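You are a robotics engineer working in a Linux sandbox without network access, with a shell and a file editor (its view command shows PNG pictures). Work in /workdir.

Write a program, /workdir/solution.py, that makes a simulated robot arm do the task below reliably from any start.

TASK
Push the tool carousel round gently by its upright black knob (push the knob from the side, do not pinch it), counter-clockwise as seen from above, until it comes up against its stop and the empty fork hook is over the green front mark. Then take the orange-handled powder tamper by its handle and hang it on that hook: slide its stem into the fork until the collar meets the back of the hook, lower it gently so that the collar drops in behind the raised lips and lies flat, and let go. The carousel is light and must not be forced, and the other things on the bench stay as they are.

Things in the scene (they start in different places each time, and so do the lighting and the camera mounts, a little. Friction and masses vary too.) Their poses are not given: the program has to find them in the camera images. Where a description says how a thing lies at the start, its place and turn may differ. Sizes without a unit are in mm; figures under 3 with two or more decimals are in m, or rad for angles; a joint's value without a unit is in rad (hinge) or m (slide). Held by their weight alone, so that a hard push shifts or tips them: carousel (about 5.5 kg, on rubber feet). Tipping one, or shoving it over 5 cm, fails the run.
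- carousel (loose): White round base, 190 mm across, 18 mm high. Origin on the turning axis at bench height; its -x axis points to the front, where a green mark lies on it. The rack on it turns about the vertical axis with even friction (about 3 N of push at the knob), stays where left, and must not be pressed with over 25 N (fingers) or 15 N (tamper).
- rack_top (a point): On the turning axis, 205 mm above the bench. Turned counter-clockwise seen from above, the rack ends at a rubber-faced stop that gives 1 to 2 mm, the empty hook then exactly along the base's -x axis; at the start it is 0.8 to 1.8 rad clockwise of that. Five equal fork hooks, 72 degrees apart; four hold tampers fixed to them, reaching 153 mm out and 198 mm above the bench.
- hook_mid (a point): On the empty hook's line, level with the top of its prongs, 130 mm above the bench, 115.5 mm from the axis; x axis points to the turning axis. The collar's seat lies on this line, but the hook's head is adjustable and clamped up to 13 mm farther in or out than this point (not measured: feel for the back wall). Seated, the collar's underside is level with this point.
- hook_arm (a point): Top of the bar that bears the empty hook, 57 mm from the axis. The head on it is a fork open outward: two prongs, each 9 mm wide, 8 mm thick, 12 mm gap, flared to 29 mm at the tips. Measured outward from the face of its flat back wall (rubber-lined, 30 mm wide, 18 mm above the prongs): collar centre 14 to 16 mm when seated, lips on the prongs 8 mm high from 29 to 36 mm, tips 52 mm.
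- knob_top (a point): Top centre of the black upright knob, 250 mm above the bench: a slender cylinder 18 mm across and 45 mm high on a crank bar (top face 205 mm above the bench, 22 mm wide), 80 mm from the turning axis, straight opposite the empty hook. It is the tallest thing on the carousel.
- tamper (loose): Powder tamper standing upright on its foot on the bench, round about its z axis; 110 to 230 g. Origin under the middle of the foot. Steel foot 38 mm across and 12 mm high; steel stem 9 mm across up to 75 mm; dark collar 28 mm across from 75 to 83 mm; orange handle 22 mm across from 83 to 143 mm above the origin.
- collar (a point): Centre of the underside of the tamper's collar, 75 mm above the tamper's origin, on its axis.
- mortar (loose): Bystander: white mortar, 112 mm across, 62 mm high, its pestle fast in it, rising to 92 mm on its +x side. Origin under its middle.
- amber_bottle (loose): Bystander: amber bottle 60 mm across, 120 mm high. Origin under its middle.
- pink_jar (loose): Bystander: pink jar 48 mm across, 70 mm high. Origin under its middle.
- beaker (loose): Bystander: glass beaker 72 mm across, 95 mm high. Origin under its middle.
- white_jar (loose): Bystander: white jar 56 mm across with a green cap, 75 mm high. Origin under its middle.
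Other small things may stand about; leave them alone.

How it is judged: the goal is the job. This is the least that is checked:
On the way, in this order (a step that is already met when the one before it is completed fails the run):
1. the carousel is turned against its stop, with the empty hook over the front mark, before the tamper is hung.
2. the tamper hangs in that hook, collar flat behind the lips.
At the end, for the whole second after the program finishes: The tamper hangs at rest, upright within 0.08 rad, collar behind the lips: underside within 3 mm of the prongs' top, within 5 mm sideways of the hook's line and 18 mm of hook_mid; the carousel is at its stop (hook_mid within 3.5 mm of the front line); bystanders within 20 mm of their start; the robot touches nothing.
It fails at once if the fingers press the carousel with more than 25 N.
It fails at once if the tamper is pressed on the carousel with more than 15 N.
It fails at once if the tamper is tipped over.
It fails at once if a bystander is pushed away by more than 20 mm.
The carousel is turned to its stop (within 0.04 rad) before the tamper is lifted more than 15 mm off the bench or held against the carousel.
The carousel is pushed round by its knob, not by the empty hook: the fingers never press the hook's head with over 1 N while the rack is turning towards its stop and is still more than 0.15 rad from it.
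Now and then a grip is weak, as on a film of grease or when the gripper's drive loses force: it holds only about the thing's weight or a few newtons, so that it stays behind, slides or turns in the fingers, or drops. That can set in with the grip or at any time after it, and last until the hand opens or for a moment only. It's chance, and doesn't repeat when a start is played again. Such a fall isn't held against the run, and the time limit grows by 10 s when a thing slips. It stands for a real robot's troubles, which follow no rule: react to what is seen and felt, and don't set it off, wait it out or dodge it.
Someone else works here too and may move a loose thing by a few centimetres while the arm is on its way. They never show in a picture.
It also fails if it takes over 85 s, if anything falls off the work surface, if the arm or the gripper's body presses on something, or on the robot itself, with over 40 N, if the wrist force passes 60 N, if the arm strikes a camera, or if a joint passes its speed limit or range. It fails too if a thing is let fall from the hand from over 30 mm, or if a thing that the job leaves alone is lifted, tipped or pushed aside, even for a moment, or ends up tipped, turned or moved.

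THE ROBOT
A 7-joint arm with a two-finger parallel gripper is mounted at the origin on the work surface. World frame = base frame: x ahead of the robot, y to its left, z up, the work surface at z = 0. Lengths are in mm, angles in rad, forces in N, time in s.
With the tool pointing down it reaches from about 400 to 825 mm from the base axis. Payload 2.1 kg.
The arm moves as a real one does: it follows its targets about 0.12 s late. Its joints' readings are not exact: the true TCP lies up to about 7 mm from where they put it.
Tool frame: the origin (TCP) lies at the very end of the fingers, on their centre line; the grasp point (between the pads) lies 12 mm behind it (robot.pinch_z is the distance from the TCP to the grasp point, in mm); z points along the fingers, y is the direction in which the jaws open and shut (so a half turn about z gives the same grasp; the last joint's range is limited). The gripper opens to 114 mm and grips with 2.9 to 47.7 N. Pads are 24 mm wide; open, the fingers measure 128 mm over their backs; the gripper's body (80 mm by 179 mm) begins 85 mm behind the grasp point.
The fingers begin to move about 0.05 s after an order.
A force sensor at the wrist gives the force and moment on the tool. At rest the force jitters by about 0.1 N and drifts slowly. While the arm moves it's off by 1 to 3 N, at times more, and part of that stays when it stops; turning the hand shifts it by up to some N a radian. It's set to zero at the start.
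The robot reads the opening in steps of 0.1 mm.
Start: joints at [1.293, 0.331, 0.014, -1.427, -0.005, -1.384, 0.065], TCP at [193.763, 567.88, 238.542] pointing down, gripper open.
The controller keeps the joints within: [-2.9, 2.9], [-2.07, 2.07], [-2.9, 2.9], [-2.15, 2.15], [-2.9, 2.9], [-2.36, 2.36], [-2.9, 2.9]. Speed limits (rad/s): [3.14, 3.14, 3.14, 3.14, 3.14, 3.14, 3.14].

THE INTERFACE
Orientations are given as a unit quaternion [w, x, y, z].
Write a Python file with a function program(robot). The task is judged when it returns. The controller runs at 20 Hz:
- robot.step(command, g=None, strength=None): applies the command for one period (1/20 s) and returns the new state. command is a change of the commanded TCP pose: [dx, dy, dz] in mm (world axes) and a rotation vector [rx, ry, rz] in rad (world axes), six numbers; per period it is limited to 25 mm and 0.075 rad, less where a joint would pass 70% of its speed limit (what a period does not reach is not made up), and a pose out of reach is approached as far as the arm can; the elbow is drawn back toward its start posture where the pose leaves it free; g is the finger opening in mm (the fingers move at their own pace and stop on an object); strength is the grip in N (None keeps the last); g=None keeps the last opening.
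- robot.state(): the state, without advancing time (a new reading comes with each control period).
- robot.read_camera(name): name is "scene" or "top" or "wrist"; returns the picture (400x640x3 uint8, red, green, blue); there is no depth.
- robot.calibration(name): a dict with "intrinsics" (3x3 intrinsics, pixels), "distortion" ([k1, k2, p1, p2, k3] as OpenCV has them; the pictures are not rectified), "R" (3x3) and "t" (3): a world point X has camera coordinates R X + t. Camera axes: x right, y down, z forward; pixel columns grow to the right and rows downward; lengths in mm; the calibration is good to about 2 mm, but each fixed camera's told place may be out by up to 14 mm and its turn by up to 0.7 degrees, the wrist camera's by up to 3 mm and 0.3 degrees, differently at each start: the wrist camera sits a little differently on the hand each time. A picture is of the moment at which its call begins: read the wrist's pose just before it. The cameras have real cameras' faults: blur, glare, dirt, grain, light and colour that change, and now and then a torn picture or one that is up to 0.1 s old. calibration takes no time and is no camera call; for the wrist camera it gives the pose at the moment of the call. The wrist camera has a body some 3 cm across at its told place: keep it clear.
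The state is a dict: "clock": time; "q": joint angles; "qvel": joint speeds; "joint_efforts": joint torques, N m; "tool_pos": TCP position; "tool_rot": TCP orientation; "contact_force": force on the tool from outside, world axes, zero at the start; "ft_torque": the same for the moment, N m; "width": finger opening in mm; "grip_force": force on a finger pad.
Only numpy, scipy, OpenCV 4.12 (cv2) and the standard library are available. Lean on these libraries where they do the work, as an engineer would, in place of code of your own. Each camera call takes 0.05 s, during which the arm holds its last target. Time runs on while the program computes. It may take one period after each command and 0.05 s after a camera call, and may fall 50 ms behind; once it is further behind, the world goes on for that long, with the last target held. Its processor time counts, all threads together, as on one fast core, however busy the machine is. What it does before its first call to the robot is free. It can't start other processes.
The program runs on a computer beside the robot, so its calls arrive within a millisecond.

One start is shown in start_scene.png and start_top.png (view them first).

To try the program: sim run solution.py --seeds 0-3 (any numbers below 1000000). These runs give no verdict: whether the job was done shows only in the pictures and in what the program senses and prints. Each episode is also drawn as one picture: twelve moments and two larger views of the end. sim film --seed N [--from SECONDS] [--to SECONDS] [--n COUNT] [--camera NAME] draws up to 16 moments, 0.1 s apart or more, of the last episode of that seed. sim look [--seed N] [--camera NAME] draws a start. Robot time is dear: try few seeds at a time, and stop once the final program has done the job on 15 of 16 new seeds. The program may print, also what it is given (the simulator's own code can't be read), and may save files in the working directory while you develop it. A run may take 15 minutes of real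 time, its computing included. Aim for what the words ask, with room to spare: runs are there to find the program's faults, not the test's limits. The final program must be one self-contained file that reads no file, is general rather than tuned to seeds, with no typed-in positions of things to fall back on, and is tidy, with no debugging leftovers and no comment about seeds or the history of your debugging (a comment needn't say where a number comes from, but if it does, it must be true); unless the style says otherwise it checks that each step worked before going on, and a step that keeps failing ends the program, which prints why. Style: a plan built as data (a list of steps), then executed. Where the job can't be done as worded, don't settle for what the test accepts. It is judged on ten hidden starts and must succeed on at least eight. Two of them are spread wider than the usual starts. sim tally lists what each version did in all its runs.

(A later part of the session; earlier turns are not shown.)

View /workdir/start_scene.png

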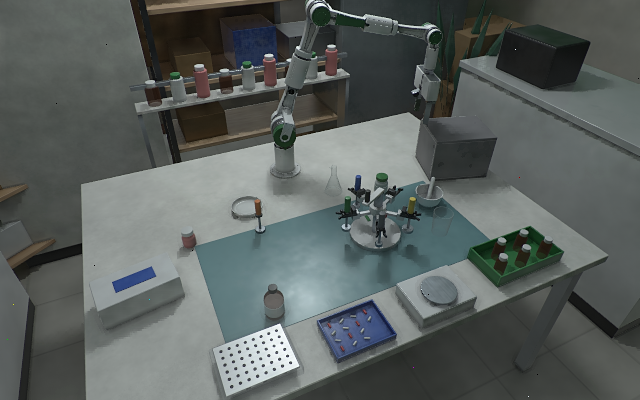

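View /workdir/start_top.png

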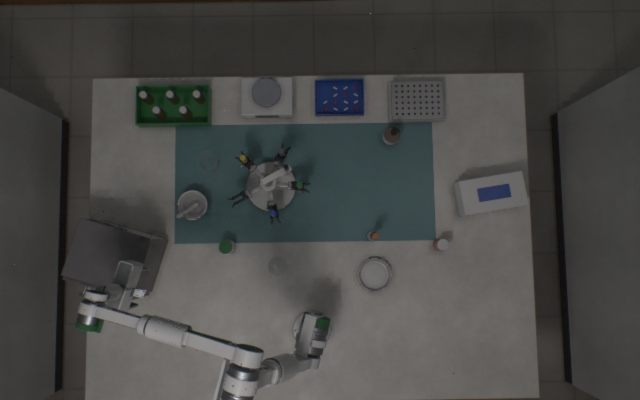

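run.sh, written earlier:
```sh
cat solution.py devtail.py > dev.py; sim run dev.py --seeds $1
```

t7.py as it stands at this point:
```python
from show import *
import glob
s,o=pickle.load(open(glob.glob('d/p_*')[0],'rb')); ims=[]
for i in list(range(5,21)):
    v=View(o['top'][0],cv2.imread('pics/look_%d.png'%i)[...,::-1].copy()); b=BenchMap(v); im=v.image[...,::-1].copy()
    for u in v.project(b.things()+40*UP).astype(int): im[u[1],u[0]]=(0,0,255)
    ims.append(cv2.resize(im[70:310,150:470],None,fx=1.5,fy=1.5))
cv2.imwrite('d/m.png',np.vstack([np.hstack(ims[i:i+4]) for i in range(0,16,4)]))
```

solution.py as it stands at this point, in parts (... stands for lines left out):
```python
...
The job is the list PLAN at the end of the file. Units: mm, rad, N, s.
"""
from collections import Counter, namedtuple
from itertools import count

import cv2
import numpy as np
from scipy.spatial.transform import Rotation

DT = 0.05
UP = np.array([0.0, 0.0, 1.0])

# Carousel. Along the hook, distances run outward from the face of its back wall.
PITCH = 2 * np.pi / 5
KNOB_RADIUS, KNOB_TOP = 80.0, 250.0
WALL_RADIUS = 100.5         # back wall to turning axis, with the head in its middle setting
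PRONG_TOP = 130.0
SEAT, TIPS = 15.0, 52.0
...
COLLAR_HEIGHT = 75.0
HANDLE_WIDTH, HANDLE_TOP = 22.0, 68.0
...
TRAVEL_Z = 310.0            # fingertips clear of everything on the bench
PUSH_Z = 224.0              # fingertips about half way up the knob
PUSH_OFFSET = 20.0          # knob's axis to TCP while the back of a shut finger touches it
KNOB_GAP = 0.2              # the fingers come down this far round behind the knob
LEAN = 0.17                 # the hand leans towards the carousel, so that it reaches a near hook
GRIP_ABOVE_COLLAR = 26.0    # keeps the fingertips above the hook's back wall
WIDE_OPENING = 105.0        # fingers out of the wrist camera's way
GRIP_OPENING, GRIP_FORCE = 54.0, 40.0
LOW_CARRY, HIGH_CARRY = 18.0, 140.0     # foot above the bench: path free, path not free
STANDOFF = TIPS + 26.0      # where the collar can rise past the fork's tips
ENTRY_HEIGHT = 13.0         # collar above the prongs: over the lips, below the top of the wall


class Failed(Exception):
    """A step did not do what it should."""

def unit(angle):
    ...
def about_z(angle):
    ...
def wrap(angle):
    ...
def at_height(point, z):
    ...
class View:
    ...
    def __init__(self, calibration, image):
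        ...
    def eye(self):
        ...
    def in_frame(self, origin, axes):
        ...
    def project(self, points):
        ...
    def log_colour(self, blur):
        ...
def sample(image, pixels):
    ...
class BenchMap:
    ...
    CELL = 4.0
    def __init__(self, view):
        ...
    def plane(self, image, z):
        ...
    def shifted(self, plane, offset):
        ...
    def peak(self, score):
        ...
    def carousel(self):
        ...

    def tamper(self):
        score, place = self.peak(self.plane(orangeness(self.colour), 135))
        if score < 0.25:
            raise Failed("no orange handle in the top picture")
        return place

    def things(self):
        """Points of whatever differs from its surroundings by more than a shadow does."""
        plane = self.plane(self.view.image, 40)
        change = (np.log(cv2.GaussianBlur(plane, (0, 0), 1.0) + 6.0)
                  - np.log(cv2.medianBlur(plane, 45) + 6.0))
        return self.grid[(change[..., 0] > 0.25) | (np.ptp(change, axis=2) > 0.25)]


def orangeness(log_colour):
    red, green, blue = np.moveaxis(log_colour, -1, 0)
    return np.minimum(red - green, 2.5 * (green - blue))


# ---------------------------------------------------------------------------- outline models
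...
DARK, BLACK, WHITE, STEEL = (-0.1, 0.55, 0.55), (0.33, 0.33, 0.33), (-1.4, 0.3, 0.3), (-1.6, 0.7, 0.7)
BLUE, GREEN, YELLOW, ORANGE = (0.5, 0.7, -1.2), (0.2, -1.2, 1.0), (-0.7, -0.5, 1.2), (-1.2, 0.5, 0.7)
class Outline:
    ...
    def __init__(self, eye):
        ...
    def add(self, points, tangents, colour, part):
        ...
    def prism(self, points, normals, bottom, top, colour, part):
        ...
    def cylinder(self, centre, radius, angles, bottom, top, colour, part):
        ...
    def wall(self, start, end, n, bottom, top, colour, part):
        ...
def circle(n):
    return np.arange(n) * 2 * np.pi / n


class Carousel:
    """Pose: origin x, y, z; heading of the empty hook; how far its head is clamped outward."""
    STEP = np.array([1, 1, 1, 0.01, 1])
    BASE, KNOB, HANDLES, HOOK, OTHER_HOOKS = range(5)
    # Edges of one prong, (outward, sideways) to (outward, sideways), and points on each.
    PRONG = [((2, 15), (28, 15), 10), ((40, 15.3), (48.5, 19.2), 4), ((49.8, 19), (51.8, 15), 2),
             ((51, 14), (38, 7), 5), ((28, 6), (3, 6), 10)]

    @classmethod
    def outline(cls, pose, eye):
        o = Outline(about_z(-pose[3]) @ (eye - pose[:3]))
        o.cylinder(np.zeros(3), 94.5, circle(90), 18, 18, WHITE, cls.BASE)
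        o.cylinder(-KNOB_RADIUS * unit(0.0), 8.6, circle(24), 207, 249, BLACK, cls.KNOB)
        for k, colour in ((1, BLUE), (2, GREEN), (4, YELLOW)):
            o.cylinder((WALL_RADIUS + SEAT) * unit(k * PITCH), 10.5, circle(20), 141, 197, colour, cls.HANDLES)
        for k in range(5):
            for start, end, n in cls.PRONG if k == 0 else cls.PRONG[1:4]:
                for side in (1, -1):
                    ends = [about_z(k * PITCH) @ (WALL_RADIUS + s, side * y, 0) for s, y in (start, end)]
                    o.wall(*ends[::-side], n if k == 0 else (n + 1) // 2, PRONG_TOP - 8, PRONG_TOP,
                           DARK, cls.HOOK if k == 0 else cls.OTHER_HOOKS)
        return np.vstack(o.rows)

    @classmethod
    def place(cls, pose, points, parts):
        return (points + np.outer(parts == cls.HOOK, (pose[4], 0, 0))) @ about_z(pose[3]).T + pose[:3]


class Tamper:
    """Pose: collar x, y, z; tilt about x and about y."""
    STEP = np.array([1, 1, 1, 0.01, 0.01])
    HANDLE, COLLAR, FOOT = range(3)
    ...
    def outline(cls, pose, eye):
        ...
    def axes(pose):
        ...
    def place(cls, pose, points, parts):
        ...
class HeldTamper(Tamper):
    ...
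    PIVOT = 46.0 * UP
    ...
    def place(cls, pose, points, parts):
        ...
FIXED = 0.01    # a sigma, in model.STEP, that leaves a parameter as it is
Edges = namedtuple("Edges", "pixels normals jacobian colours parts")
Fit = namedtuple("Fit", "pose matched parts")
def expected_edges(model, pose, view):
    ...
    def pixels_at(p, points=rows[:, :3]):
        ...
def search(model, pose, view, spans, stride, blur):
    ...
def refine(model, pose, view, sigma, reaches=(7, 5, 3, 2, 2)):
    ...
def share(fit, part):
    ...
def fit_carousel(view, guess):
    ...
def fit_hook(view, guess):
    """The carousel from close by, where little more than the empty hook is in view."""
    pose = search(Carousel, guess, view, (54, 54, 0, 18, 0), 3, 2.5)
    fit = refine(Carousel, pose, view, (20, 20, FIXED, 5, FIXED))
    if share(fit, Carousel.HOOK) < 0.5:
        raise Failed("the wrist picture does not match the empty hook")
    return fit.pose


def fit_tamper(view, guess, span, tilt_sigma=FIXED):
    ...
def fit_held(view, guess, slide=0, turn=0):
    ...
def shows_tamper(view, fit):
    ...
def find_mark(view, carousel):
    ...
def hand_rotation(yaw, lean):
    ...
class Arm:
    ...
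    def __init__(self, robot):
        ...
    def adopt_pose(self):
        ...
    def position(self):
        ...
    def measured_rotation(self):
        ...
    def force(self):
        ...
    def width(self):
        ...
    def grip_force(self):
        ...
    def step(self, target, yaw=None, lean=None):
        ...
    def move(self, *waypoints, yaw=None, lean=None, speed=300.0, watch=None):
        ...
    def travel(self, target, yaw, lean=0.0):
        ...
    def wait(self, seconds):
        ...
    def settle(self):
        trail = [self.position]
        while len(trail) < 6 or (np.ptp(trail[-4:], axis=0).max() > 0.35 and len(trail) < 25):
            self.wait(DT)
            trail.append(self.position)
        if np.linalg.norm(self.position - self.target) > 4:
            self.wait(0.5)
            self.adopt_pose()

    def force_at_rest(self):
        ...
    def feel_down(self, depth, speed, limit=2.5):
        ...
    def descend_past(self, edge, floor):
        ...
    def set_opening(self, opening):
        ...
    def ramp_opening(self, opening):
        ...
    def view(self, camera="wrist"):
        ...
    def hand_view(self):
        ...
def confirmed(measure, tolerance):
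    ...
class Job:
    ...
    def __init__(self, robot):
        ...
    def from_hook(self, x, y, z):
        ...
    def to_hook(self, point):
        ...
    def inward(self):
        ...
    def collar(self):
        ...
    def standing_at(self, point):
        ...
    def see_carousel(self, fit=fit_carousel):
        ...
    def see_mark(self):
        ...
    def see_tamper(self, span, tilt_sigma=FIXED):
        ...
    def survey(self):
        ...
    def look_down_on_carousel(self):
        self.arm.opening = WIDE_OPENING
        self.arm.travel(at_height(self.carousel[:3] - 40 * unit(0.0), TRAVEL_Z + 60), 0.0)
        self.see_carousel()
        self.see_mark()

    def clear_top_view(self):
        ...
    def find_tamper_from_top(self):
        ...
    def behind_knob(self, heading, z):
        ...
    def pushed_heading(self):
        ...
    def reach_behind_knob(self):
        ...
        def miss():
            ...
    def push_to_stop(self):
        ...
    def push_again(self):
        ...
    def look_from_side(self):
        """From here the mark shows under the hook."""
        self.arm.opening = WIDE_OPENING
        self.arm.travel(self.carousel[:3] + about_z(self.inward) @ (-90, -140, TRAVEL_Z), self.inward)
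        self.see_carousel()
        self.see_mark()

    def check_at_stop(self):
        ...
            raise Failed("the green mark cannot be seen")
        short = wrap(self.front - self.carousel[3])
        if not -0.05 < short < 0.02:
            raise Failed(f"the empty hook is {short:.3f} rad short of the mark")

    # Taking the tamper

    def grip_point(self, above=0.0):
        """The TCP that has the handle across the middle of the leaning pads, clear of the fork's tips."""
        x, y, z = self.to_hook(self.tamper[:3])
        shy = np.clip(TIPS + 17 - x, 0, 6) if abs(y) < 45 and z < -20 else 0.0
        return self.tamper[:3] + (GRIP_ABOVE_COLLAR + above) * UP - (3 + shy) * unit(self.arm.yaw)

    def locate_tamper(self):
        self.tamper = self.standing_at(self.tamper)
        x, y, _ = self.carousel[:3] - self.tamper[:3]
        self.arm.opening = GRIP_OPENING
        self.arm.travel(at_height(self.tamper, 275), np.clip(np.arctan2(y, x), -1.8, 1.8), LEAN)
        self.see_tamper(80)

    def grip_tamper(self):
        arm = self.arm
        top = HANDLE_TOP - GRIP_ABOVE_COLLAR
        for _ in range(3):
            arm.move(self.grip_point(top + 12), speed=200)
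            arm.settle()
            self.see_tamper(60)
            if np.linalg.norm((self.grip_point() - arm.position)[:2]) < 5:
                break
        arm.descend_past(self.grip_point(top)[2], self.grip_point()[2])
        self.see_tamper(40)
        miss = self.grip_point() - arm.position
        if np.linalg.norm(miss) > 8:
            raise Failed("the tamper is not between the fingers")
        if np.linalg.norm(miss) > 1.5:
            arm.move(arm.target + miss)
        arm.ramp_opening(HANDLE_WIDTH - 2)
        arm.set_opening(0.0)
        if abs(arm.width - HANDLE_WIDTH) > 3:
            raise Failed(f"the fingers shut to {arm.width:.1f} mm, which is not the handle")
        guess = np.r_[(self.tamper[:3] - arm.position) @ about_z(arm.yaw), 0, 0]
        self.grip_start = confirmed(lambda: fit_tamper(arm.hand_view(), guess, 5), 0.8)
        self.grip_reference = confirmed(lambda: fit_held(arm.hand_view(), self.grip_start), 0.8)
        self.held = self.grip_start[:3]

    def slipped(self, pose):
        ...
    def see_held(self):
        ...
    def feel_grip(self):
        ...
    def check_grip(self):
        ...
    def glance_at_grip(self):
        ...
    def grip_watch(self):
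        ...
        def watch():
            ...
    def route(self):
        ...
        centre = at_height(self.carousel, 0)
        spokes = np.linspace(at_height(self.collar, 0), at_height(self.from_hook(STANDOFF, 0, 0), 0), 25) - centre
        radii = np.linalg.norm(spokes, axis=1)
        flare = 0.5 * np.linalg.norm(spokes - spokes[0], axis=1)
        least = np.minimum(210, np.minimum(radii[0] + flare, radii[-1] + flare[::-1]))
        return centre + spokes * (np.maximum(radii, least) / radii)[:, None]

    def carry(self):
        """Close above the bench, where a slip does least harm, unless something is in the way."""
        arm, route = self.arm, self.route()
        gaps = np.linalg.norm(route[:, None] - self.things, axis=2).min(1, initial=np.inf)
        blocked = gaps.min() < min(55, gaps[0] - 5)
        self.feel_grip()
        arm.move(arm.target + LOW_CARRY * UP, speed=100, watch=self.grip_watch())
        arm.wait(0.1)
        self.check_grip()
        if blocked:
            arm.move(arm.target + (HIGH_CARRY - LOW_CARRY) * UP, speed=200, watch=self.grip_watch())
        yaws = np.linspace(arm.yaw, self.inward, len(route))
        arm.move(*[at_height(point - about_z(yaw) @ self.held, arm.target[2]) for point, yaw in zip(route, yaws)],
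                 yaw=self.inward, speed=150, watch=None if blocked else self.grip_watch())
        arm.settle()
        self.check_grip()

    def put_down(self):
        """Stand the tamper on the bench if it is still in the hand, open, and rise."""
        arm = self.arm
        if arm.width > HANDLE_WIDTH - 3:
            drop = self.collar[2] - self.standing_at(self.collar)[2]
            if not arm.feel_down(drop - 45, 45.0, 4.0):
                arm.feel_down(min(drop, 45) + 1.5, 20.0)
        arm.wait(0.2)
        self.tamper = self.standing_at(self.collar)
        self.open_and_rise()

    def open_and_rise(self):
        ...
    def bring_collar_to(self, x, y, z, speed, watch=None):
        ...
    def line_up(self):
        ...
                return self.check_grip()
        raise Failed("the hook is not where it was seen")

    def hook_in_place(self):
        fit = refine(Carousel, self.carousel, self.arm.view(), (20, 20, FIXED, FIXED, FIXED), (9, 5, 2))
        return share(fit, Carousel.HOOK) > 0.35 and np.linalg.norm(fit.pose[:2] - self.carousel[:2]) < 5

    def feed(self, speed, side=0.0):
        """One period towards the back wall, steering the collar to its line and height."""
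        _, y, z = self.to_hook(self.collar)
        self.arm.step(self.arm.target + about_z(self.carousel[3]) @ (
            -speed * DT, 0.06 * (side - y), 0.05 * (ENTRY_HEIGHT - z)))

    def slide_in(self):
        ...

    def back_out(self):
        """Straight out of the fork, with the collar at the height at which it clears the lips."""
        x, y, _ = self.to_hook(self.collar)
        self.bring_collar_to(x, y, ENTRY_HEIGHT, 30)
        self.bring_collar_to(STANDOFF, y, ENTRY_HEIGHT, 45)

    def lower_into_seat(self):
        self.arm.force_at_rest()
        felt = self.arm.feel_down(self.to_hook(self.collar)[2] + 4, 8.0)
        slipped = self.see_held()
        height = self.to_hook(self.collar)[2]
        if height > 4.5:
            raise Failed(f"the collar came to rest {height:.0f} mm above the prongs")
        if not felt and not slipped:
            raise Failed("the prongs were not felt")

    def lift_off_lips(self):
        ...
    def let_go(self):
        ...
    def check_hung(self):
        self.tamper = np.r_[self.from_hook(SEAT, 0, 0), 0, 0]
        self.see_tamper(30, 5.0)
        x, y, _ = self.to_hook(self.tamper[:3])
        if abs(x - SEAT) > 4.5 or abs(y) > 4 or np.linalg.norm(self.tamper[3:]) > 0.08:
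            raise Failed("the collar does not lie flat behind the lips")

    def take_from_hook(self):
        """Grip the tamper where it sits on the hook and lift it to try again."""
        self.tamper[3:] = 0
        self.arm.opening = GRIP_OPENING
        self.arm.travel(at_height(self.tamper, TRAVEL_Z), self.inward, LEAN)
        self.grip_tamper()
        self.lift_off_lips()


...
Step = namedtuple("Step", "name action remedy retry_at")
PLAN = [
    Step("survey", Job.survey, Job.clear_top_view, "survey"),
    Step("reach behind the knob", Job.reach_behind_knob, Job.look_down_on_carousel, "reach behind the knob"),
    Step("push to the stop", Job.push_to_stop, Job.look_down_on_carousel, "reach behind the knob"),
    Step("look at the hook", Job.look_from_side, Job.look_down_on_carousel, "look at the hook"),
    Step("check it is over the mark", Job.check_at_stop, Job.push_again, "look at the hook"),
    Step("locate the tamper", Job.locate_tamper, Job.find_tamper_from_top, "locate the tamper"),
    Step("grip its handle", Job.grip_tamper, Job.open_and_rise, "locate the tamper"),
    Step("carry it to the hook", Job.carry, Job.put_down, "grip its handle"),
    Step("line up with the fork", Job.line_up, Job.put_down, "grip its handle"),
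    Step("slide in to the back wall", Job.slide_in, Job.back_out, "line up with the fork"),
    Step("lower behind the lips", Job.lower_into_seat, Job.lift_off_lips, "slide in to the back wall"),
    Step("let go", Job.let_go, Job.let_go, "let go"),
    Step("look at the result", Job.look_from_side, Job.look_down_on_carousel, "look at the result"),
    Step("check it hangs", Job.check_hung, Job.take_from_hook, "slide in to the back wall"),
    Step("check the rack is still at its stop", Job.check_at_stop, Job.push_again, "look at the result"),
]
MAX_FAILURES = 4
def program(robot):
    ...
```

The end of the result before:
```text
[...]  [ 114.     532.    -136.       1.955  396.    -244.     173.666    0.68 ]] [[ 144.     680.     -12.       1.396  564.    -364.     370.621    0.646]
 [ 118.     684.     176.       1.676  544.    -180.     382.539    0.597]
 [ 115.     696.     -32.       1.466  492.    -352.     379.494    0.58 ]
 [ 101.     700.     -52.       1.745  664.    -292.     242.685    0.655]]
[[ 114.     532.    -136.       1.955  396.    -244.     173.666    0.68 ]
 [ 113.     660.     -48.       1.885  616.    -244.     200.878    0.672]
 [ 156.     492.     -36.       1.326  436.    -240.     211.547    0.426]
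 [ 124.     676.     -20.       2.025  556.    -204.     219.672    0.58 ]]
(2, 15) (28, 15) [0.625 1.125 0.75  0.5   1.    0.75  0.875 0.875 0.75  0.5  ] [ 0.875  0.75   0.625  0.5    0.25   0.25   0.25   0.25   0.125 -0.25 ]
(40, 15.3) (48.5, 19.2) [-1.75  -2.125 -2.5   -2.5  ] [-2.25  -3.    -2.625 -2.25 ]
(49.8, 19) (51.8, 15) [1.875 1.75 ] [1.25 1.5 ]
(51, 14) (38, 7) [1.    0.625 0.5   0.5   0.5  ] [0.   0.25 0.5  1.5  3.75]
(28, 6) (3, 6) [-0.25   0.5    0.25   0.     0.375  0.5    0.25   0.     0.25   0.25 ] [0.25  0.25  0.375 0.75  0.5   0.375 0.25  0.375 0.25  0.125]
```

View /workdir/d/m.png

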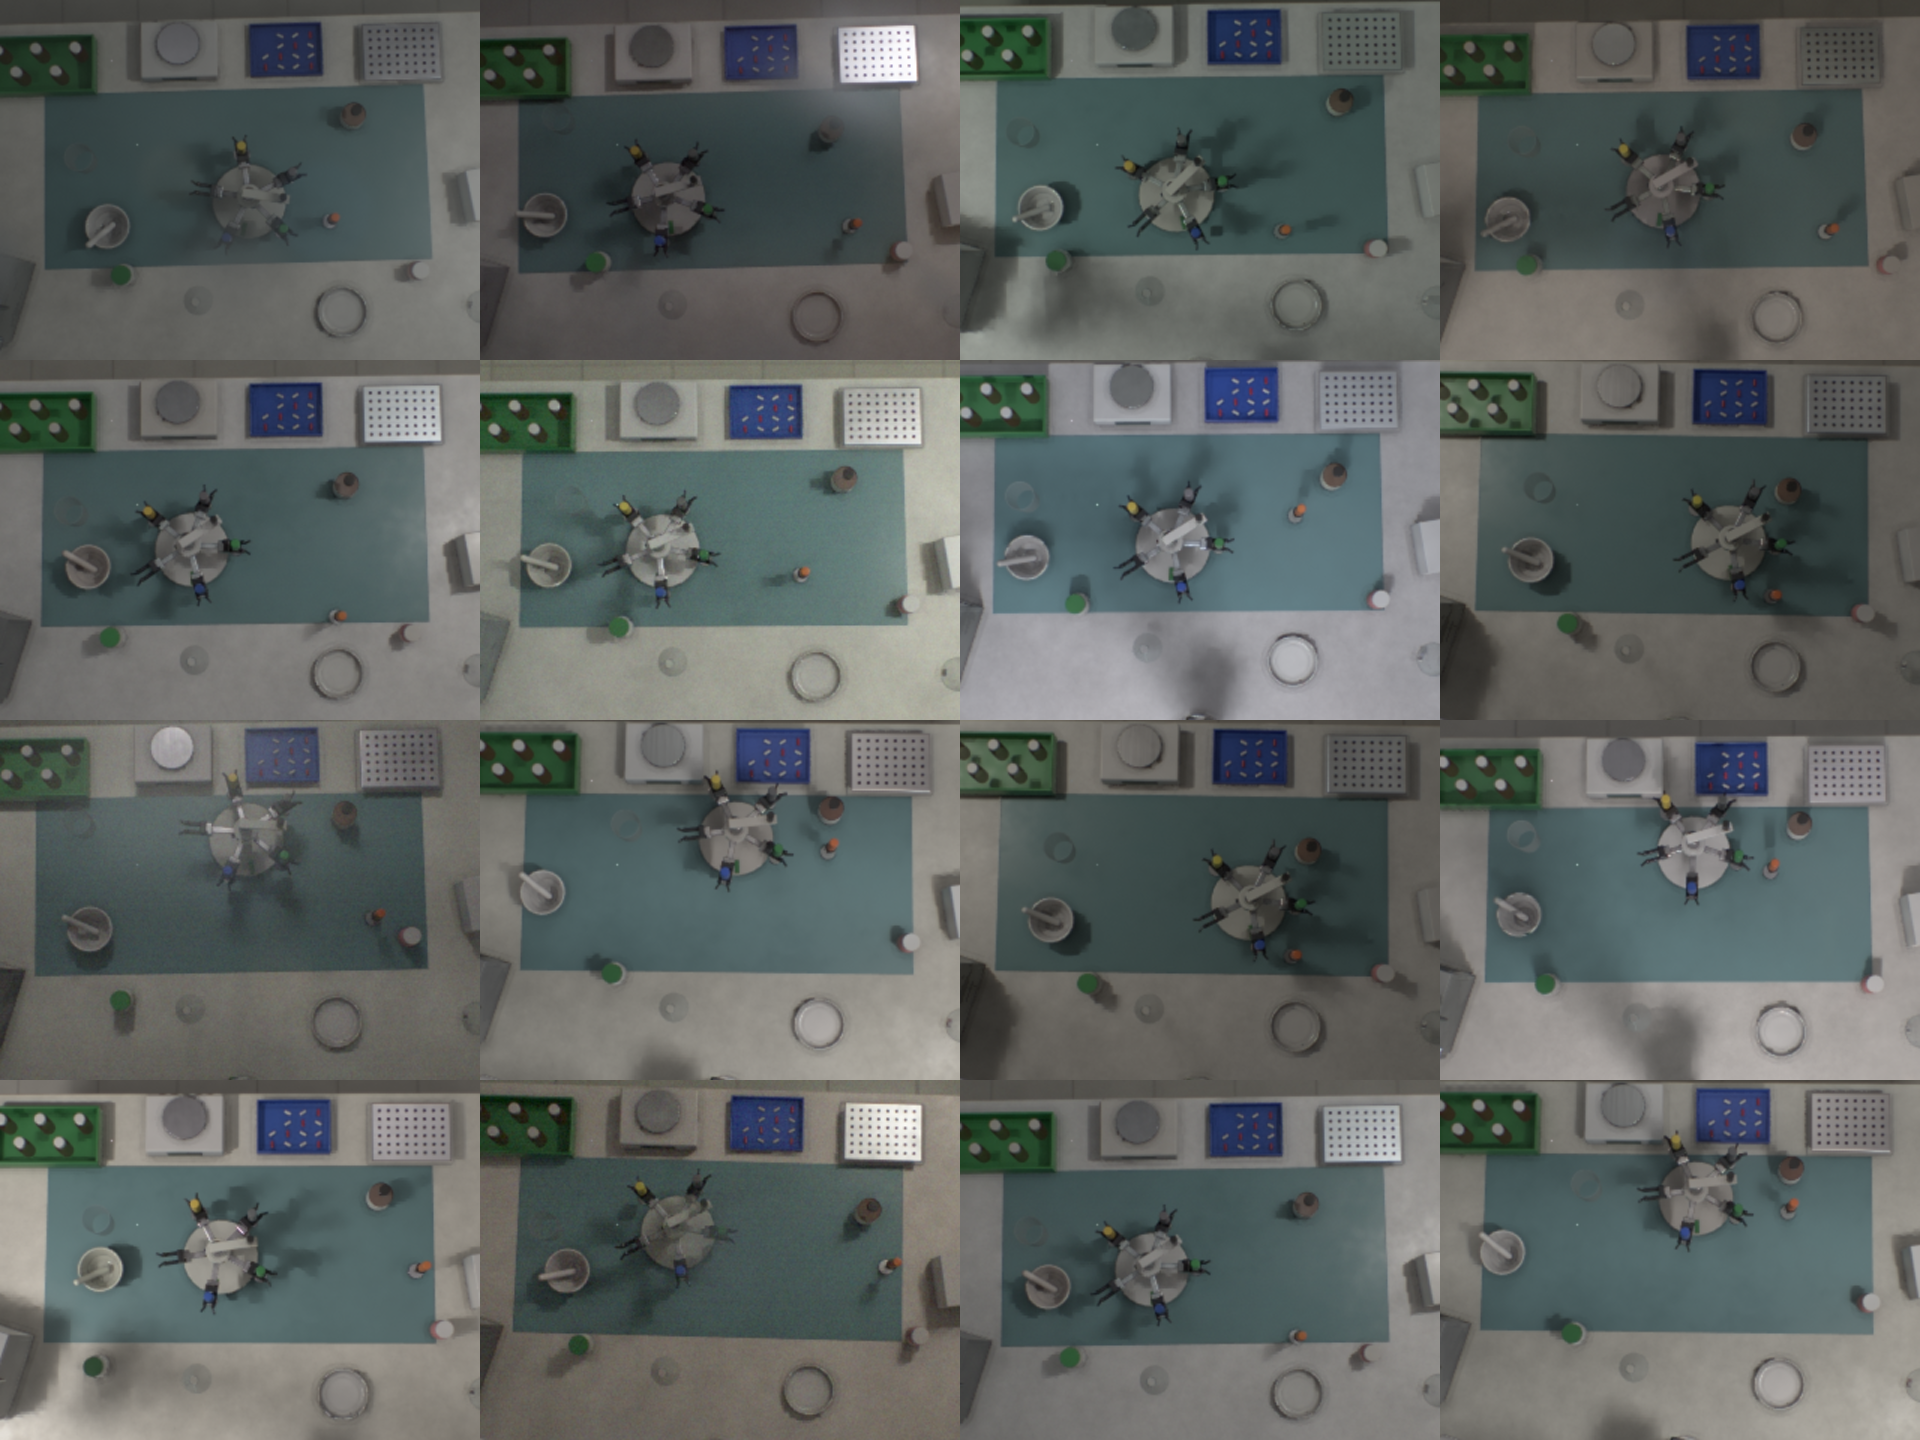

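```bash
cd /workdir; python3 - <<'E'
s=open('solution.py').read()
def rep(a,b):
    global s
    assert s.count(a)==1,a
    s=s.replace(a,b)
def between(a,b,new):
    global s
    i=s.index(a); j=s.index(b,i) if b else len(s); s=s[:i]+new+s[j:]
rep("from scipy.spatial","from scipy.ndimage import median_filter\nfrom scipy.spatial")
rep("STANDOFF = TIPS + 26.0","STANDOFF = TIPS + 23.0")
between("    def things(self)","def orangeness",'''    def things(self):
        """Points that differ by more than a shadow from their row and their column (the mat's edges don't)."""
        plane = cv2.GaussianBlur(self.plane(self.colour, 40), (0, 0), 0.8)[::2, ::2]
        changes = [plane - median_filter(plane, size) for size in ((35, 1, 1), (1, 35, 1))]
        odd = np.all([(c[..., 0] > 0.22) | (np.ptp(c, axis=2) > 0.16) for c in changes], 0)
        return self.grid[::2, ::2][cv2.morphologyEx(np.uint8(odd), cv2.MORPH_OPEN, np.ones((2, 2))) > 0]


''')
between("    PRONG = [","\n\n    @classmethod",'''    PRONG = [((2, 15.2), (28, 15.2), 10), ((40, 14.1), (49, 18.2), 4), ((50.5, 18.3), (52.4, 15), 2),
             ((51, 13.8), (39, 7.3), 5), ((28, 5.9), (3, 5.9), 10)]''')
rep("share(fit, Carousel.HOOK) < 0.5","share(fit, Carousel.HOOK) < 0.42")
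rep('''        if np.linalg.norm(self.position - self.target) > 4:
            self.wait(0.5)
            self.adopt_pose()
''','''        if self.astray():
            self.wait(0.5)
            if self.astray():
                self.adopt_pose()

    def astray(self):
        """Whether the arm has not got where it was sent, as at the end of its reach."""
        return (np.linalg.norm(self.position - self.target) > 4
                or (self.measured_rotation * self.rotation.inv()).magnitude() > 0.03)
''')
between("    def grip_point","    def locate_tamper",'''    def grip_point(self):
        """The TCP that has the handle across the middle of the leaning pads."""
        x, y, z = self.to_hook(self.tamper[:3])
        on_bench = z < -20
        # Shy of the fork's tips, and higher up if the gripper's body would come down on a hung tamper.
        shy = np.clip(TIPS + 17 - x, 0, 6) if on_bench and abs(y) < 45 else 0.0
        hung = self.carousel[:3] + (WALL_RADIUS + SEAT) * unit(self.carousel[3] + PITCH * np.arange(1, 5))
        ahead, aside, _ = np.abs((hung - self.tamper[:3]) @ about_z(self.arm.yaw)).T
        higher = 14.0 if on_bench and np.any((ahead < 80) & (aside < 110)) else 0.0
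        return self.tamper[:3] + (GRIP_ABOVE_COLLAR + higher) * UP - (3 + shy) * unit(self.arm.yaw)

''')
rep("top = HANDLE_TOP - GRIP_ABOVE_COLLAR","top = self.tamper[2] + HANDLE_TOP")
rep("self.grip_point(top + 12)","at_height(self.grip_point(), top + 12)")
rep("self.grip_point(top)[2]","top")
between("    def carry(self)","    def put_down",'''    def follow(self, route, watch):
        """Take the collar along a route at its present height, the hand coming to face the turning axis."""
        arm = self.arm
        yaws = np.linspace(arm.yaw, self.facing_axis(route[-1]), len(route))
        arm.move(*[at_height(point - about_z(yaw) @ self.held, arm.target[2]) for point, yaw in zip(route, yaws)],
                 yaw=yaws[-1], speed=150, watch=watch)
        arm.settle()

    def carry(self):
        """Close above the bench, where a slip does least harm, unless something is in the way."""
        arm, route = self.arm, self.route()
        gaps = np.linalg.norm(route[:, None] - self.things, axis=2).min(1, initial=np.inf)
        blocked = gaps.min() < min(55, gaps[0] - 5)
        self.feel_grip()
        arm.move(arm.target + LOW_CARRY * UP, speed=100, watch=self.grip_watch())
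        arm.wait(0.1)
        self.check_grip()
        if blocked:
            arm.move(arm.target + (HIGH_CARRY - LOW_CARRY) * UP, speed=200, watch=self.grip_watch())
        watch = None if blocked else self.grip_watch()
        # The last stretch passes close to the hook: look first, in case the carousel has been moved.
        outer = route[np.linalg.norm(route - route[-1], axis=1) > 65]
        if len(outer) > 1:
            self.follow(outer, watch)
        self.see_carousel(fit_hook)
        if np.linalg.norm(self.route()[0] - self.route()[-1]) > 5:
            self.follow(self.route(), watch)
        self.check_grip()

''')
rep('''        x, y, _ = self.carousel[:3] - self.tamper[:3]
        self.arm.opening''','''        self.arm.opening''')
rep("np.clip(np.arctan2(y, x), -1.8, 1.8), LEAN","self.facing_axis(self.tamper), LEAN")
rep("    def grip_point(self):",'''    def facing_axis(self, point):
        x, y = self.carousel[:2] - point[:2]
        return np.clip(np.arctan2(y, x), -1.8, 1.8)

    def grip_point(self):''')
between("    def feed(self","    def lower_into_seat",'''    def feed_to_wall(self):
        """Feed the stem into the fork, yielding sideways. Returns whether something stopped it."""
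        arm, axes = self.arm, about_z(self.carousel[3])
        zero, side, forces = arm.force_at_rest(), 0.2, [np.zeros(3)]
        for period in range(240):
            x, y, z = self.to_hook(self.collar)
            forces.append((arm.force - zero) @ axes)
            outward, sideways, _ = np.mean(forces[-2:], 0)
            felt = outward > (1.6 if x < SEAT + 5 else 3.0)
            if felt or x < SEAT - 5:
                break
            if x > TIPS + 4:
                self.feel_grip()
                if period % 3 == 0 and not (self.hook_in_place() or self.hook_in_place()):
                    raise Failed("the hook has moved")
            side += 0.15 * (sideways - np.clip(sideways, -0.8, 0.8))
            speed = np.interp(x, (SEAT + 4, SEAT + 12, TIPS), (6, 18, 30))
            arm.step(arm.target + axes @ (-speed * DT, 0.06 * (side - y), 0.05 * (ENTRY_HEIGHT - z)))
        lead = (arm.position - arm.target) @ axes[:, 0]
        arm.step(arm.target + (lead + 0.7) * axes[:, 0])
        arm.wait(0.2)
        return felt

    def slide_in(self):
        """In the fork the prongs bear a slipping tamper, so it is fed on from where it is seen."""
        for _ in range(3):
            felt = self.feed_to_wall()
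            slipped = self.see_held()
            short = self.to_hook(self.collar)[0] - SEAT
            if not slipped or short < 1.5:
                break
        if short > 3.5:
            raise Failed(f"the tamper was stopped {short:.0f} mm short of its seat")
        if not felt and not slipped:
            raise Failed("no back wall was felt")

    def back_out(self):
        """Straight out of the fork, with the collar at the height at which it clears the lips."""
        x, y, _ = self.to_hook(self.collar)
        self.bring_collar_to(x, y, ENTRY_HEIGHT, 30)
        self.bring_collar_to(STANDOFF, y, ENTRY_HEIGHT, 45)

''')
rep('''        self.tamper[3:] = 0
''','''        x, y, _ = self.to_hook(self.tamper[:3])
        self.tamper = np.r_[self.from_hook(x, y, 6.0 if x > SEAT + 4.5 else 0.0), 0, 0]
''')
open('solution.py','w').write(s)
E
sed -i 's/for u in v.project(b.things()+40\*UP).astype(int): im\[u\[1\],u\[0\]\]=(0,0,255)/for u in v.project(b.things()+40*UP).astype(int): im[u[1]:u[1]+2,u[0]:u[0]+2]=(0,0,255)/' t7.py; python3 t7.py; bash run.sh 114; bash run.sh 142;  bash run.sh 101; bash run.sh 156
```

View /workdir/d/m.png

```text
seed 114: ran (50.73 s, 1.97 s of it while the program computed)
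  peaks (forces smoothed over 0.04 s; joint_speed as a share of its limit): {'wrist_N': 7.71, 'joint_speed': 0.33}
  printed:
    d/r_18633606078.pkl
      5.3 survey         car [ 511.79 -127.15   -0.5     2.03   -4.38] h2.034 front None
     12.3 reach behind t car [ 513.71 -123.62   -0.38    2.03    0.33] h2.033 front None
     24.0 push to the st car [ 513.71 -123.62   -0.38    3.25    0.33] h3.253 front None
     26.1 look at the ho car [ 513.21 -128.72   -0.53    3.22   -4.06] h3.223 front 3.228
     27.7 locate the tam tamper [ 377.85 -238.99   74.47   -0.     -0.  ] 
     32.2 grip its handl held [  2.46  -0.74 -25.58] collar/hook [ 48.07  99.45 -54.99] w21.2 gf40
     36.2 carry it to th held [  2.46  -0.74 -25.58] collar/hook [ 74.88  -0.28 -36.58] w21.2 gf40
     37.6 line up with t car [ 511.99 -129.26   -0.53    3.22   -4.06] h3.223 front 3.228 held [  2.46  -0.74 -25.58] collar/hook [75.83 -0.44 12.98] w21.2 gf40
     42.2 slide in to th held [  2.46  -0.74 -25.58] collar/hook [15.41  0.64 13.1 ] w21.2 gf40
     44.4 lower behind t held [  2.46  -0.74 -25.58] collar/hook [15.75  0.15  0.06] w21.2 gf40
     48.8 look at the re car [ 513.35 -128.56   -1.82    3.22   -3.51] h3.222 front 3.224
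     48.8 check it hangs tamper [ 402.3  -137.68  128.18    0.01    0.01] [14.44  0.2  -0.  ]
    Done after 49.3 s: the tamper hangs on the hook.
seed 114 drawn, picture: /workdir/pics/film_13_114.png
1 run
seed 142: ran (54.97 s, 2.17 s of it while the program computed)
  peaks (forces smoothed over 0.04 s; joint_speed as a share of its limit): {'wrist_N': 8.68, 'joint_speed': 0.41}
  printed:
    d/r_18713560939.pkl
      4.7 survey         car [483.16  52.21   1.65   2.32 -10.84] h2.325 front 3.345
     11.0 reach behind t car [485.07  55.91   2.66   2.33  -8.3 ] h2.326 front 3.345
     18.7 push to the st car [485.07  55.91   2.66   3.37  -8.3 ] h3.369 front 3.345
     20.7 look at the ho car [485.8   49.9    0.73   3.35 -10.41] h3.350 front 3.35
     22.7 locate the tam tamper [ 389.7  -217.42   75.73   -0.     -0.  ] 
     27.5 grip its handl held [  2.88  -1.55 -26.05] collar/hook [ 58.84 242.08 -55.  ] w21.7 gf9
     27.5 carry it to th held [  2.88  -1.55 -26.05] collar/hook [ 58.84 242.08 -55.  ] w21.7 gf9
    27.7 s, carry it to the hook: the grip has weakened to 9 N
     29.6 R:put_down     tamper [ 390.19 -217.71   75.73    0.      0.  ] 
     33.6 grip its handl held [  3.    -1.78 -26.12] collar/hook [ 58.77 242.45 -55.  ] w21.2 gf40
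     39.7 carry it to th held [  3.    -1.78 -26.12] collar/hook [ 74.97  -0.75 -37.18] w21.2 gf40
     41.1 line up with t car [484.95  49.01   0.73   3.35 -10.41] h3.351 front 3.35 held [  3.    -1.78 -26.12] collar/hook [74.86  0.09 12.95] w21.2 gf40
     45.8 slide in to th held [  3.    -1.78 -26.12] collar/hook [14.82  1.   13.1 ] w21.2 gf40
     48.0 lower behind t held [  3.    -1.78 -26.12] collar/hook [15.09  0.07 -0.16] w21.2 gf40
     53.0 look at the re car [485.97  49.93   0.68   3.35 -10.25] h3.349 front 3.352
     53.0 check it hangs tamper [382.9   29.54 130.68   0.03   0.02] [14.8  -1.31 -0.  ]
    Done after 53.5 s: the tamper hangs on the hook.
seed 142 drawn, picture: /workdir/pics/film_14_142.png
1 run
seed 101: ran (53.2 s, 2.2 s of it while the program computed)
  peaks (forces smoothed over 0.04 s; joint_speed as a share of its limit): {'wrist_N': 9.41, 'joint_speed': 0.37}
  printed:
    d/r_18798085877.pkl
      5.3 survey         car [672.34 -32.43   2.69   1.67 -11.26] h1.666 front None
     13.5 reach behind t car [675.98 -28.3    3.88   1.67  -6.71] h1.667 front 3.157
     23.1 push to the st car [675.98 -28.3    3.88   3.19  -6.71] h3.192 front 3.157
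     25.2 look at the ho car [673.78 -33.68   2.43   3.17 -11.24] h3.169 front 3.164
     28.1 locate the tam tamper [ 643.32 -271.7    77.43   -0.     -0.  ] 
     32.6 grip its handl held [  2.85  -1.08 -25.2 ] collar/hook [-53.2  237.16 -54.67] w21.2 gf40
     38.9 carry it to th held [  2.85  -1.08 -25.2 ] collar/hook [ 74.99  -0.49 -36.37] w21.2 gf40
     40.3 line up with t car [673.36 -33.6    2.43   3.17 -11.24] h3.171 front 3.164 held [  2.85  -1.08 -25.2 ] collar/hook [74.69 -0.09 13.1 ] w21.2 gf40
     44.7 slide in to th held [  2.85  -1.08 -25.2 ] collar/hook [15.54  0.73 12.28] w21.2 gf40
     47.0 lower behind t held [  2.85  -1.08 -25.2 ] collar/hook [15.79  0.17 -0.61] w21.2 gf40
     51.2 look at the re car [673.79 -33.75   2.81   3.17 -11.39] h3.168 front 3.161
     51.2 check it hangs tamper [570.21 -36.43 132.81   0.02   0.  ] [14.5  -0.09 -0.  ]
    Done after 51.8 s: the tamper hangs on the hook.
seed 101 drawn, picture: /workdir/pics/film_15_101.png
1 run
seed 156: ran (57.68 s, 2.08 s of it while the program computed)
  peaks (forces smoothed over 0.04 s; joint_speed as a share of its limit): {'wrist_N': 7.93, 'joint_speed': 0.38}
  printed:
    d/r_18878277788.pkl
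      5.0 survey         car [492.27 -16.54   0.38   1.37  -6.5 ] h1.366 front None
     12.0 reach behind t car [494.95 -13.35   1.56   1.36 -14.08] h1.364 front 2.902
     21.2 push to the st car [494.95 -13.35   1.56   2.94 -14.08] h2.941 front 2.902
     23.2 look at the ho car [492.89 -18.04   1.2    2.91  -7.53] h2.907 front 2.902
     26.3 locate the tam tamper [ 436.63 -225.91   76.2    -0.     -0.  ] 
     30.8 grip its handl held [  2.54  -1.24 -25.9 ] collar/hook [-86.88 215.9  -55.02] w21.6 gf14
     30.8 carry it to th held [  2.54  -1.24 -25.9 ] collar/hook [-86.88 215.9  -55.02] w21.6 gf14
    31.0 s, carry it to the hook: the grip has weakened to 14 N
     32.9 R:put_down     tamper [ 437.98 -226.84   76.2     0.      0.  ] 
     36.8 grip its handl held [  3.19  -1.27 -25.99] collar/hook [-88.82 215.83 -55.02] w21.2 gf40
     43.1 carry it to th held [  3.19  -1.27 -25.99] collar/hook [ 75.29  -0.91 -36.99] w21.2 gf40
     44.8 line up with t car [491.52 -17.45   1.2    2.91  -7.53] h2.909 front 2.902 held [  3.19  -1.27 -25.99] collar/hook [75.19  0.07 12.97] w21.2 gf40
     49.2 slide in to th held [  3.19  -1.27 -25.99] collar/hook [16.25  0.21 13.15] w21.2 gf40
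     51.4 lower behind t held [  3.19  -1.27 -25.99] collar/hook [16.6   0.2  -0.42] w21.2 gf40
     55.7 look at the re car [492.98 -18.03   1.79   2.91  -7.51] h2.907 front 2.902
     55.7 check it hangs tamper [387.56   7.56 131.79   0.04   0.01] [15.48 -0.38 -0.  ]
    Done after 56.2 s: the tamper hangs on the hook.
seed 156 drawn, picture: /workdir/pics/film_16_156.png
1 run
```

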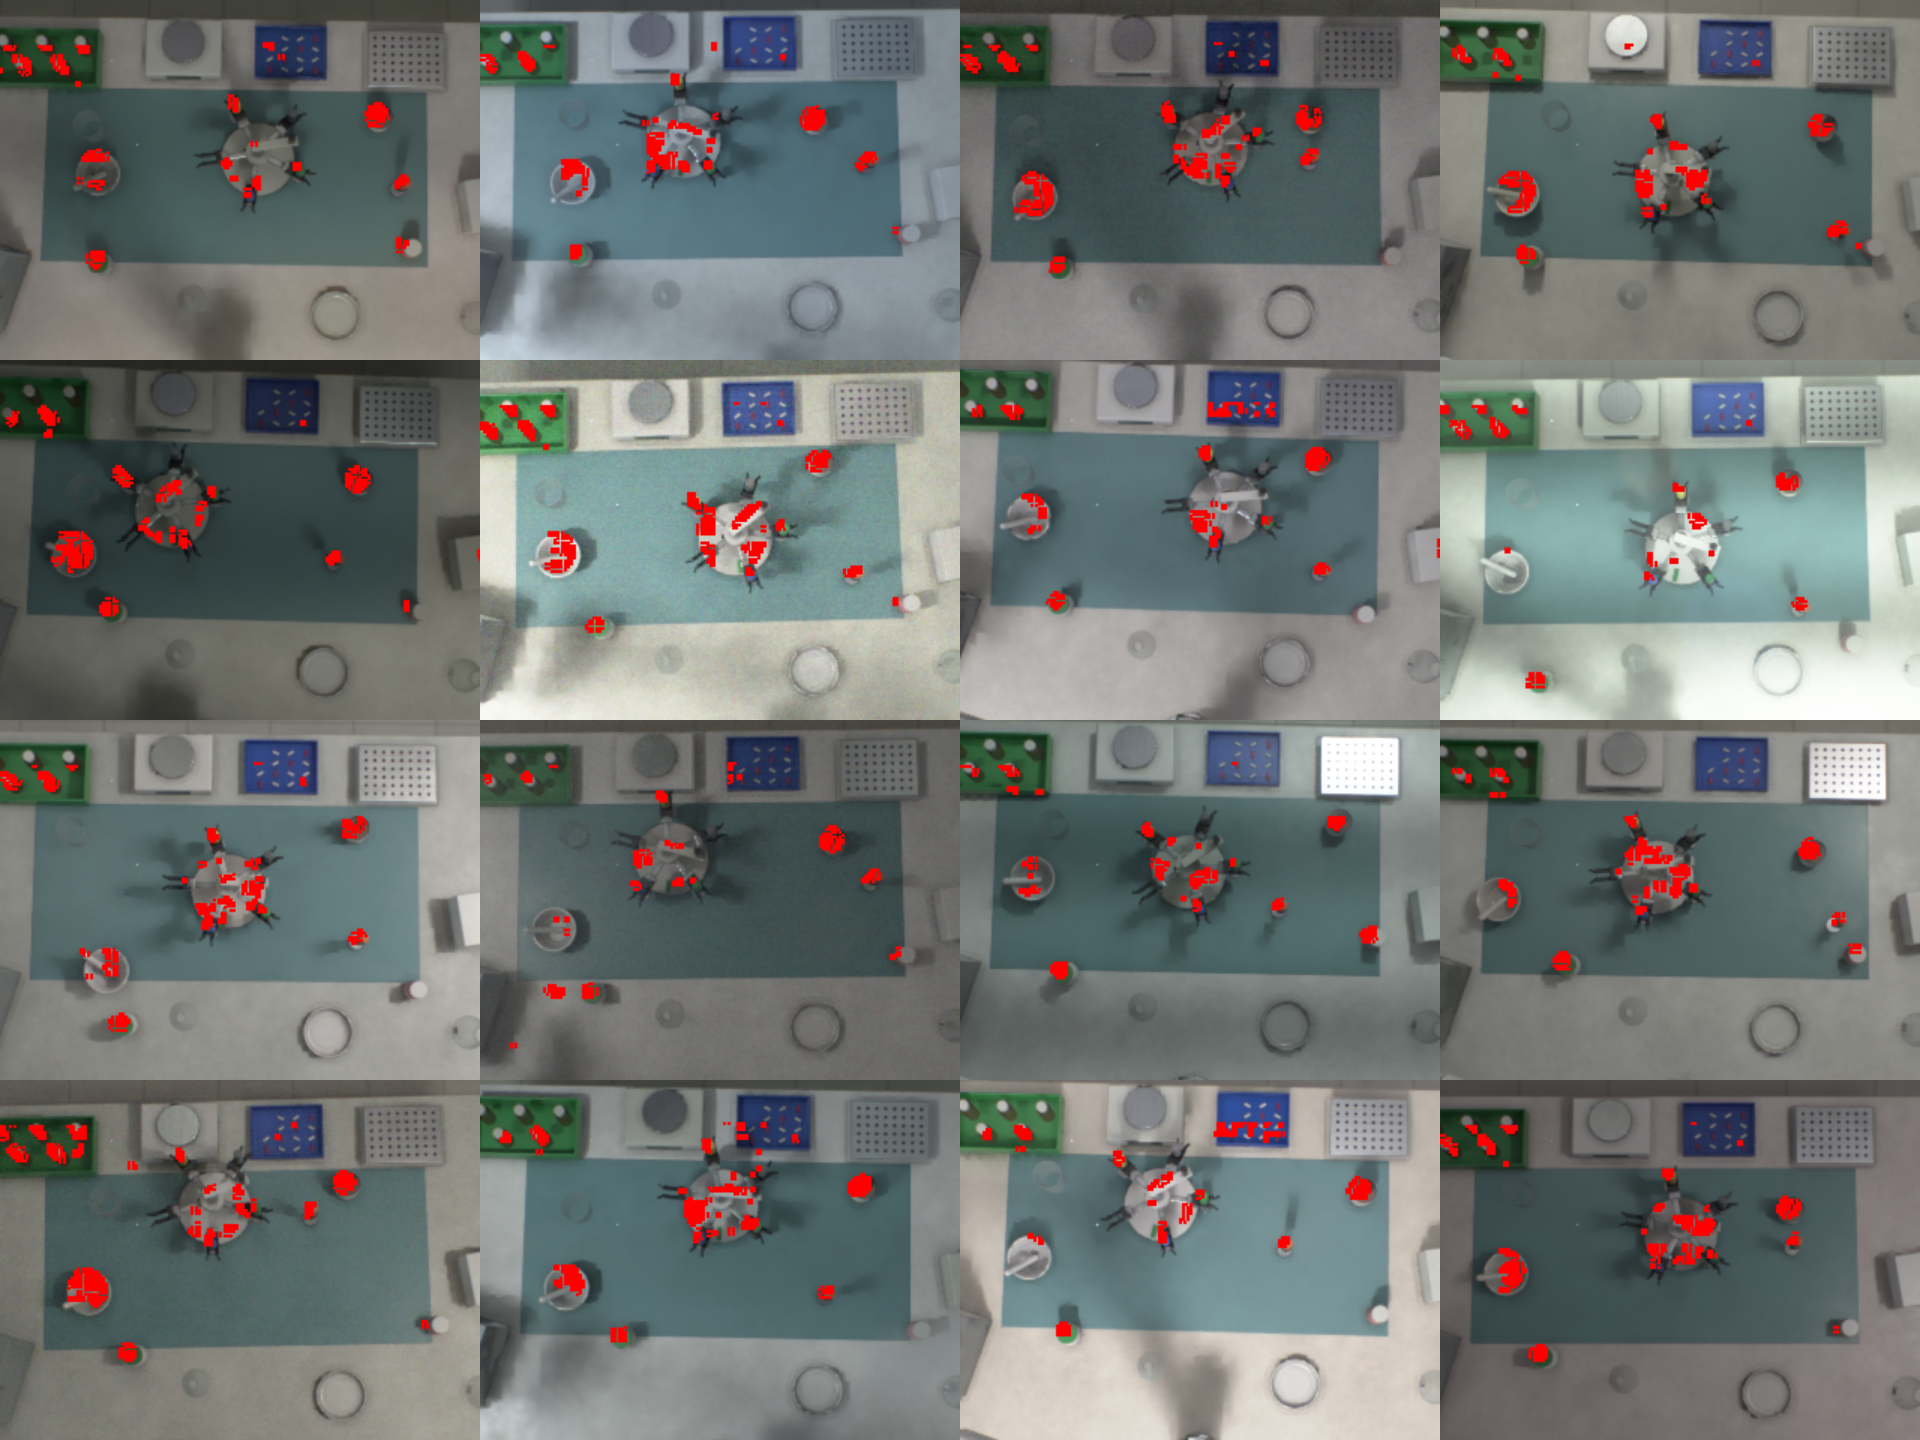

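```bash
cd /workdir; cat > inj.py <<'E'

class _Proxy:
    def __init__(s,r): s.r=r; s.on=False; s.done=set(); s.n={}
    def __getattr__(s,k): return getattr(s.r,k)
    def state(s):
        d=dict(s.r.state())
        if s.on: d['grip_force']=40.
        return d
    def step(s,c,g=None,strength=None):
        k=_cur[0][:5]; s.n[k]=s.n.get(k,0)+1
        if k in INJ and s.n[k]==INJ[k]: s.on=True; print('   inject',k,s.r.state()['clock'])
        if g is not None and g>25: s.on=False
        if s.on: g=22.3; strength=2.9
        return s.r.step(c,g=g,strength=strength)
def _once(fn,nth):
    c=[0]
    def f(job):
        c[0]+=1
        if c[0]==nth: fn(job); raise Failed('injected')
        return fn(job)
    return f
PLAN=[s._replace(action=_once(s.action,1)) if s.name in FAIL else s for s in PLAN]
_p2=program
def program(robot): _p2(_Proxy(robot))
E
(cat solution.py devtail.py; echo "INJ={'carry':32,'slide':42};FAIL=[]"; cat inj.py) > dev.py; sim run dev.py --seeds 20
(cat solution.py devtail.py; echo "INJ={};FAIL=['check it hangs','check the rack is still at its stop']"; cat inj.py) > dev.py; sim run dev.py --seeds 21
```

```text
seed 20: stopped at 85.00 s: out of time (85.0 s, 2.11 s of it while the program computed)
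  peaks (forces smoothed over 0.04 s; joint_speed as a share of its limit): {'wrist_N': 10.07, 'joint_speed': 0.42}; upsets: ['carousel was moved 26 mm at 10.0 s']
  printed:
    d/r_18985159353.pkl
      5.4 survey         car [678.93 -64.42   3.1    1.74  10.87] h1.744 front None
     14.5 reach behind t car [660.88 -46.02   4.27   1.74   8.8 ] h1.745 front 3.124
     23.9 push to the st car [660.88 -46.02   4.27   3.17   8.8 ] h3.172 front 3.124
     26.0 look at the ho car [659.41 -49.91   2.94   3.13  10.72] h3.133 front 3.133
     28.2 locate the tam tamper [ 518.05 -337.32   77.94   -0.     -0.  ] 
     32.8 grip its handl held [  3.49  -0.79 -25.42] collar/hook [ 27.11 288.3  -54.98] w21.2 gf40
       inject carry 35.0667
     35.4 carry it to th held [  1.33  -0.79 -41.43] collar/hook [ 47.83 160.95 -51.3 ] w22.3 gf40
    35.6 s, carry it to the hook: the tamper has slipped in the fingers
     37.7 R:put_down     tamper [ 496.41 -210.59   77.94    0.      0.  ] 
     41.9 grip its handl held [  3.02  -0.56 -25.84] collar/hook [ 49.72 165.33 -55.  ] w21.2 gf40
     46.3 carry it to th held [  3.02  -0.56 -25.84] collar/hook [ 75.06  -0.74 -36.96] w21.2 gf40
     47.7 line up with t car [658.55 -50.88   2.94   3.13  10.72] h3.131 front 3.133 held [  3.02  -0.56 -25.84] collar/hook [74.74  0.11 12.91] w21.2 gf40
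       inject slide 50.2833
     52.7 slide in to th held [ -1.03  -0.56 -31.05] collar/hook [13.65  0.2   7.73] w22.3 gf40
     54.5 lower behind t held [ -0.66  -0.56 -22.06] collar/hook [14.28  0.2   5.53] w22.3 gf40
    54.6 s, lower behind the lips: the collar came to rest 6 mm above the prongs
     55.5 R:lift_off_lip held [ -0.66  -0.56 -22.06] collar/hook [16.5   0.44 12.82] w22.3 gf40
     57.2 slide in to th held [ -0.66  -0.56 -22.06] collar/hook [ 9.44  0.24 12.58] w22.3 gf40
    57.5 s, slide in to the back wall: the tamper is not where it was in the fingers
     60.5 R:back_out     held [ -0.66  -0.56 -22.06] collar/hook [74.98  0.23 13.  ] w22.3 gf40
     60.5 line up with t car [658.89 -50.32   2.94   3.14  10.72] h3.136 front 3.133 held [ -0.66  -0.56 -22.06] collar/hook [75.35 -0.1  13.  ] w22.3 gf40
    61.1 s, line up with the fork: the tamper is not where it was in the fingers
     65.8 R:put_down     tamper [472.31 -49.21  77.94   0.     0.  ] 
    66.8 s, grip its handle: the wrist picture does not match the tamper
     67.8 R:open_and_ris tamper [472.31 -49.21  77.94   0.     0.  ] 
     69.6 locate the tam tamper [524.41 -52.55  77.94   0.    -0.  ] 
    75.2 s, grip its handle: the wrist picture does not match the tamper
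     76.2 R:open_and_ris tamper [510.42 -54.22  77.94   0.    -0.  ] 
     78.2 locate the tam tamper [516.93 -52.98  77.94   0.     0.  ] 
    82.4 s, grip its handle: the tamper is not between the fingers
     83.4 R:open_and_ris tamper [472.68 -76.63  77.94   0.     0.  ] 
     85.0 locate the tam tamper [472.68 -76.63  77.94   0.     0.  ] 
seed 20 drawn, picture: /workdir/pics/film_17_20.png
1 run
seed 21: ran (81.09 s, 3.59 s of it while the program computed)
  peaks (forces smoothed over 0.04 s; joint_speed as a share of its limit): {'wrist_N': 7.86, 'joint_speed': 0.47}
  printed:
    d/r_19113224824.pkl
      5.2 survey         car [665.09  -7.19   2.9    1.75 -12.92] h1.749 front 2.924
     12.6 reach behind t car [665.86  -4.69   2.61   1.75  -3.43] h1.750 front 2.924
     20.9 push to the st car [665.86  -4.69   2.61   2.96  -3.43] h2.960 front 2.924
     23.0 look at the ho car [666.2   -8.39   2.18   2.92 -12.85] h2.917 front 2.917
     25.8 locate the tam tamper [ 464.29 -417.26   77.18   -0.     -0.  ] 
     30.3 grip its handl held [  2.81  -1.09 -25.71] collar/hook [ 17.87 444.02 -55.01] w21.2 gf40
     38.7 carry it to th held [  2.81  -1.09 -25.71] collar/hook [ 75.34  -0.75 -36.73] w21.2 gf40
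     40.1 line up with t car [665.04  -8.1    2.18   2.92 -12.85] h2.918 front 2.917 held [  2.81  -1.09 -25.71] collar/hook [75.05 -0.28 12.92] w21.2 gf40
     44.5 slide in to th held [  2.81  -1.09 -25.71] collar/hook [15.27  0.24 12.32] w21.2 gf40
     46.8 lower behind t held [  2.81  -1.09 -25.71] collar/hook [15.7   0.11 -0.32] w21.2 gf40
     50.9 look at the re car [666.27  -8.48   2.28   2.92 -12.82] h2.916 front 2.916
     50.9 check it hangs tamper [566.4   14.92 132.28   0.02   0.01] [14.88 -0.48 -0.  ]
    51.4 s, check it hangs: injected
     58.3 R:take_from_ho held [  2.92  -0.11 -25.81] collar/hook [19.29 -0.1  12.83] w21.2 gf40
     59.8 slide in to th held [  2.92  -0.11 -25.81] collar/hook [16.52  0.39 11.73] w21.2 gf40
     61.9 lower behind t held [  2.92  -0.11 -25.81] collar/hook [16.9   0.4  -0.04] w21.2 gf40
     66.1 look at the re car [666.2   -8.35   2.29   2.92 -12.81] h2.916 front 2.916
     66.1 check it hangs tamper [566.19  13.79 132.29   0.02   0.01] [14.74  0.74 -0.  ]
    66.6 s, check the rack is still at its stop: injected
     76.8 R:push_again   tamper [566.19  13.79 132.29   0.02   0.01] 
     78.9 look at the re car [666.25  -8.44   2.41   2.92 -12.99] h2.917 front 2.917
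     78.9 check it hangs tamper [566.23  13.53 132.41   0.02   0.01] [14.89  0.86 -0.  ]
    Done after 79.5 s: the tamper hangs on the hook.
seed 21 drawn, picture: /workdir/pics/film_18_21.png
1 run
```

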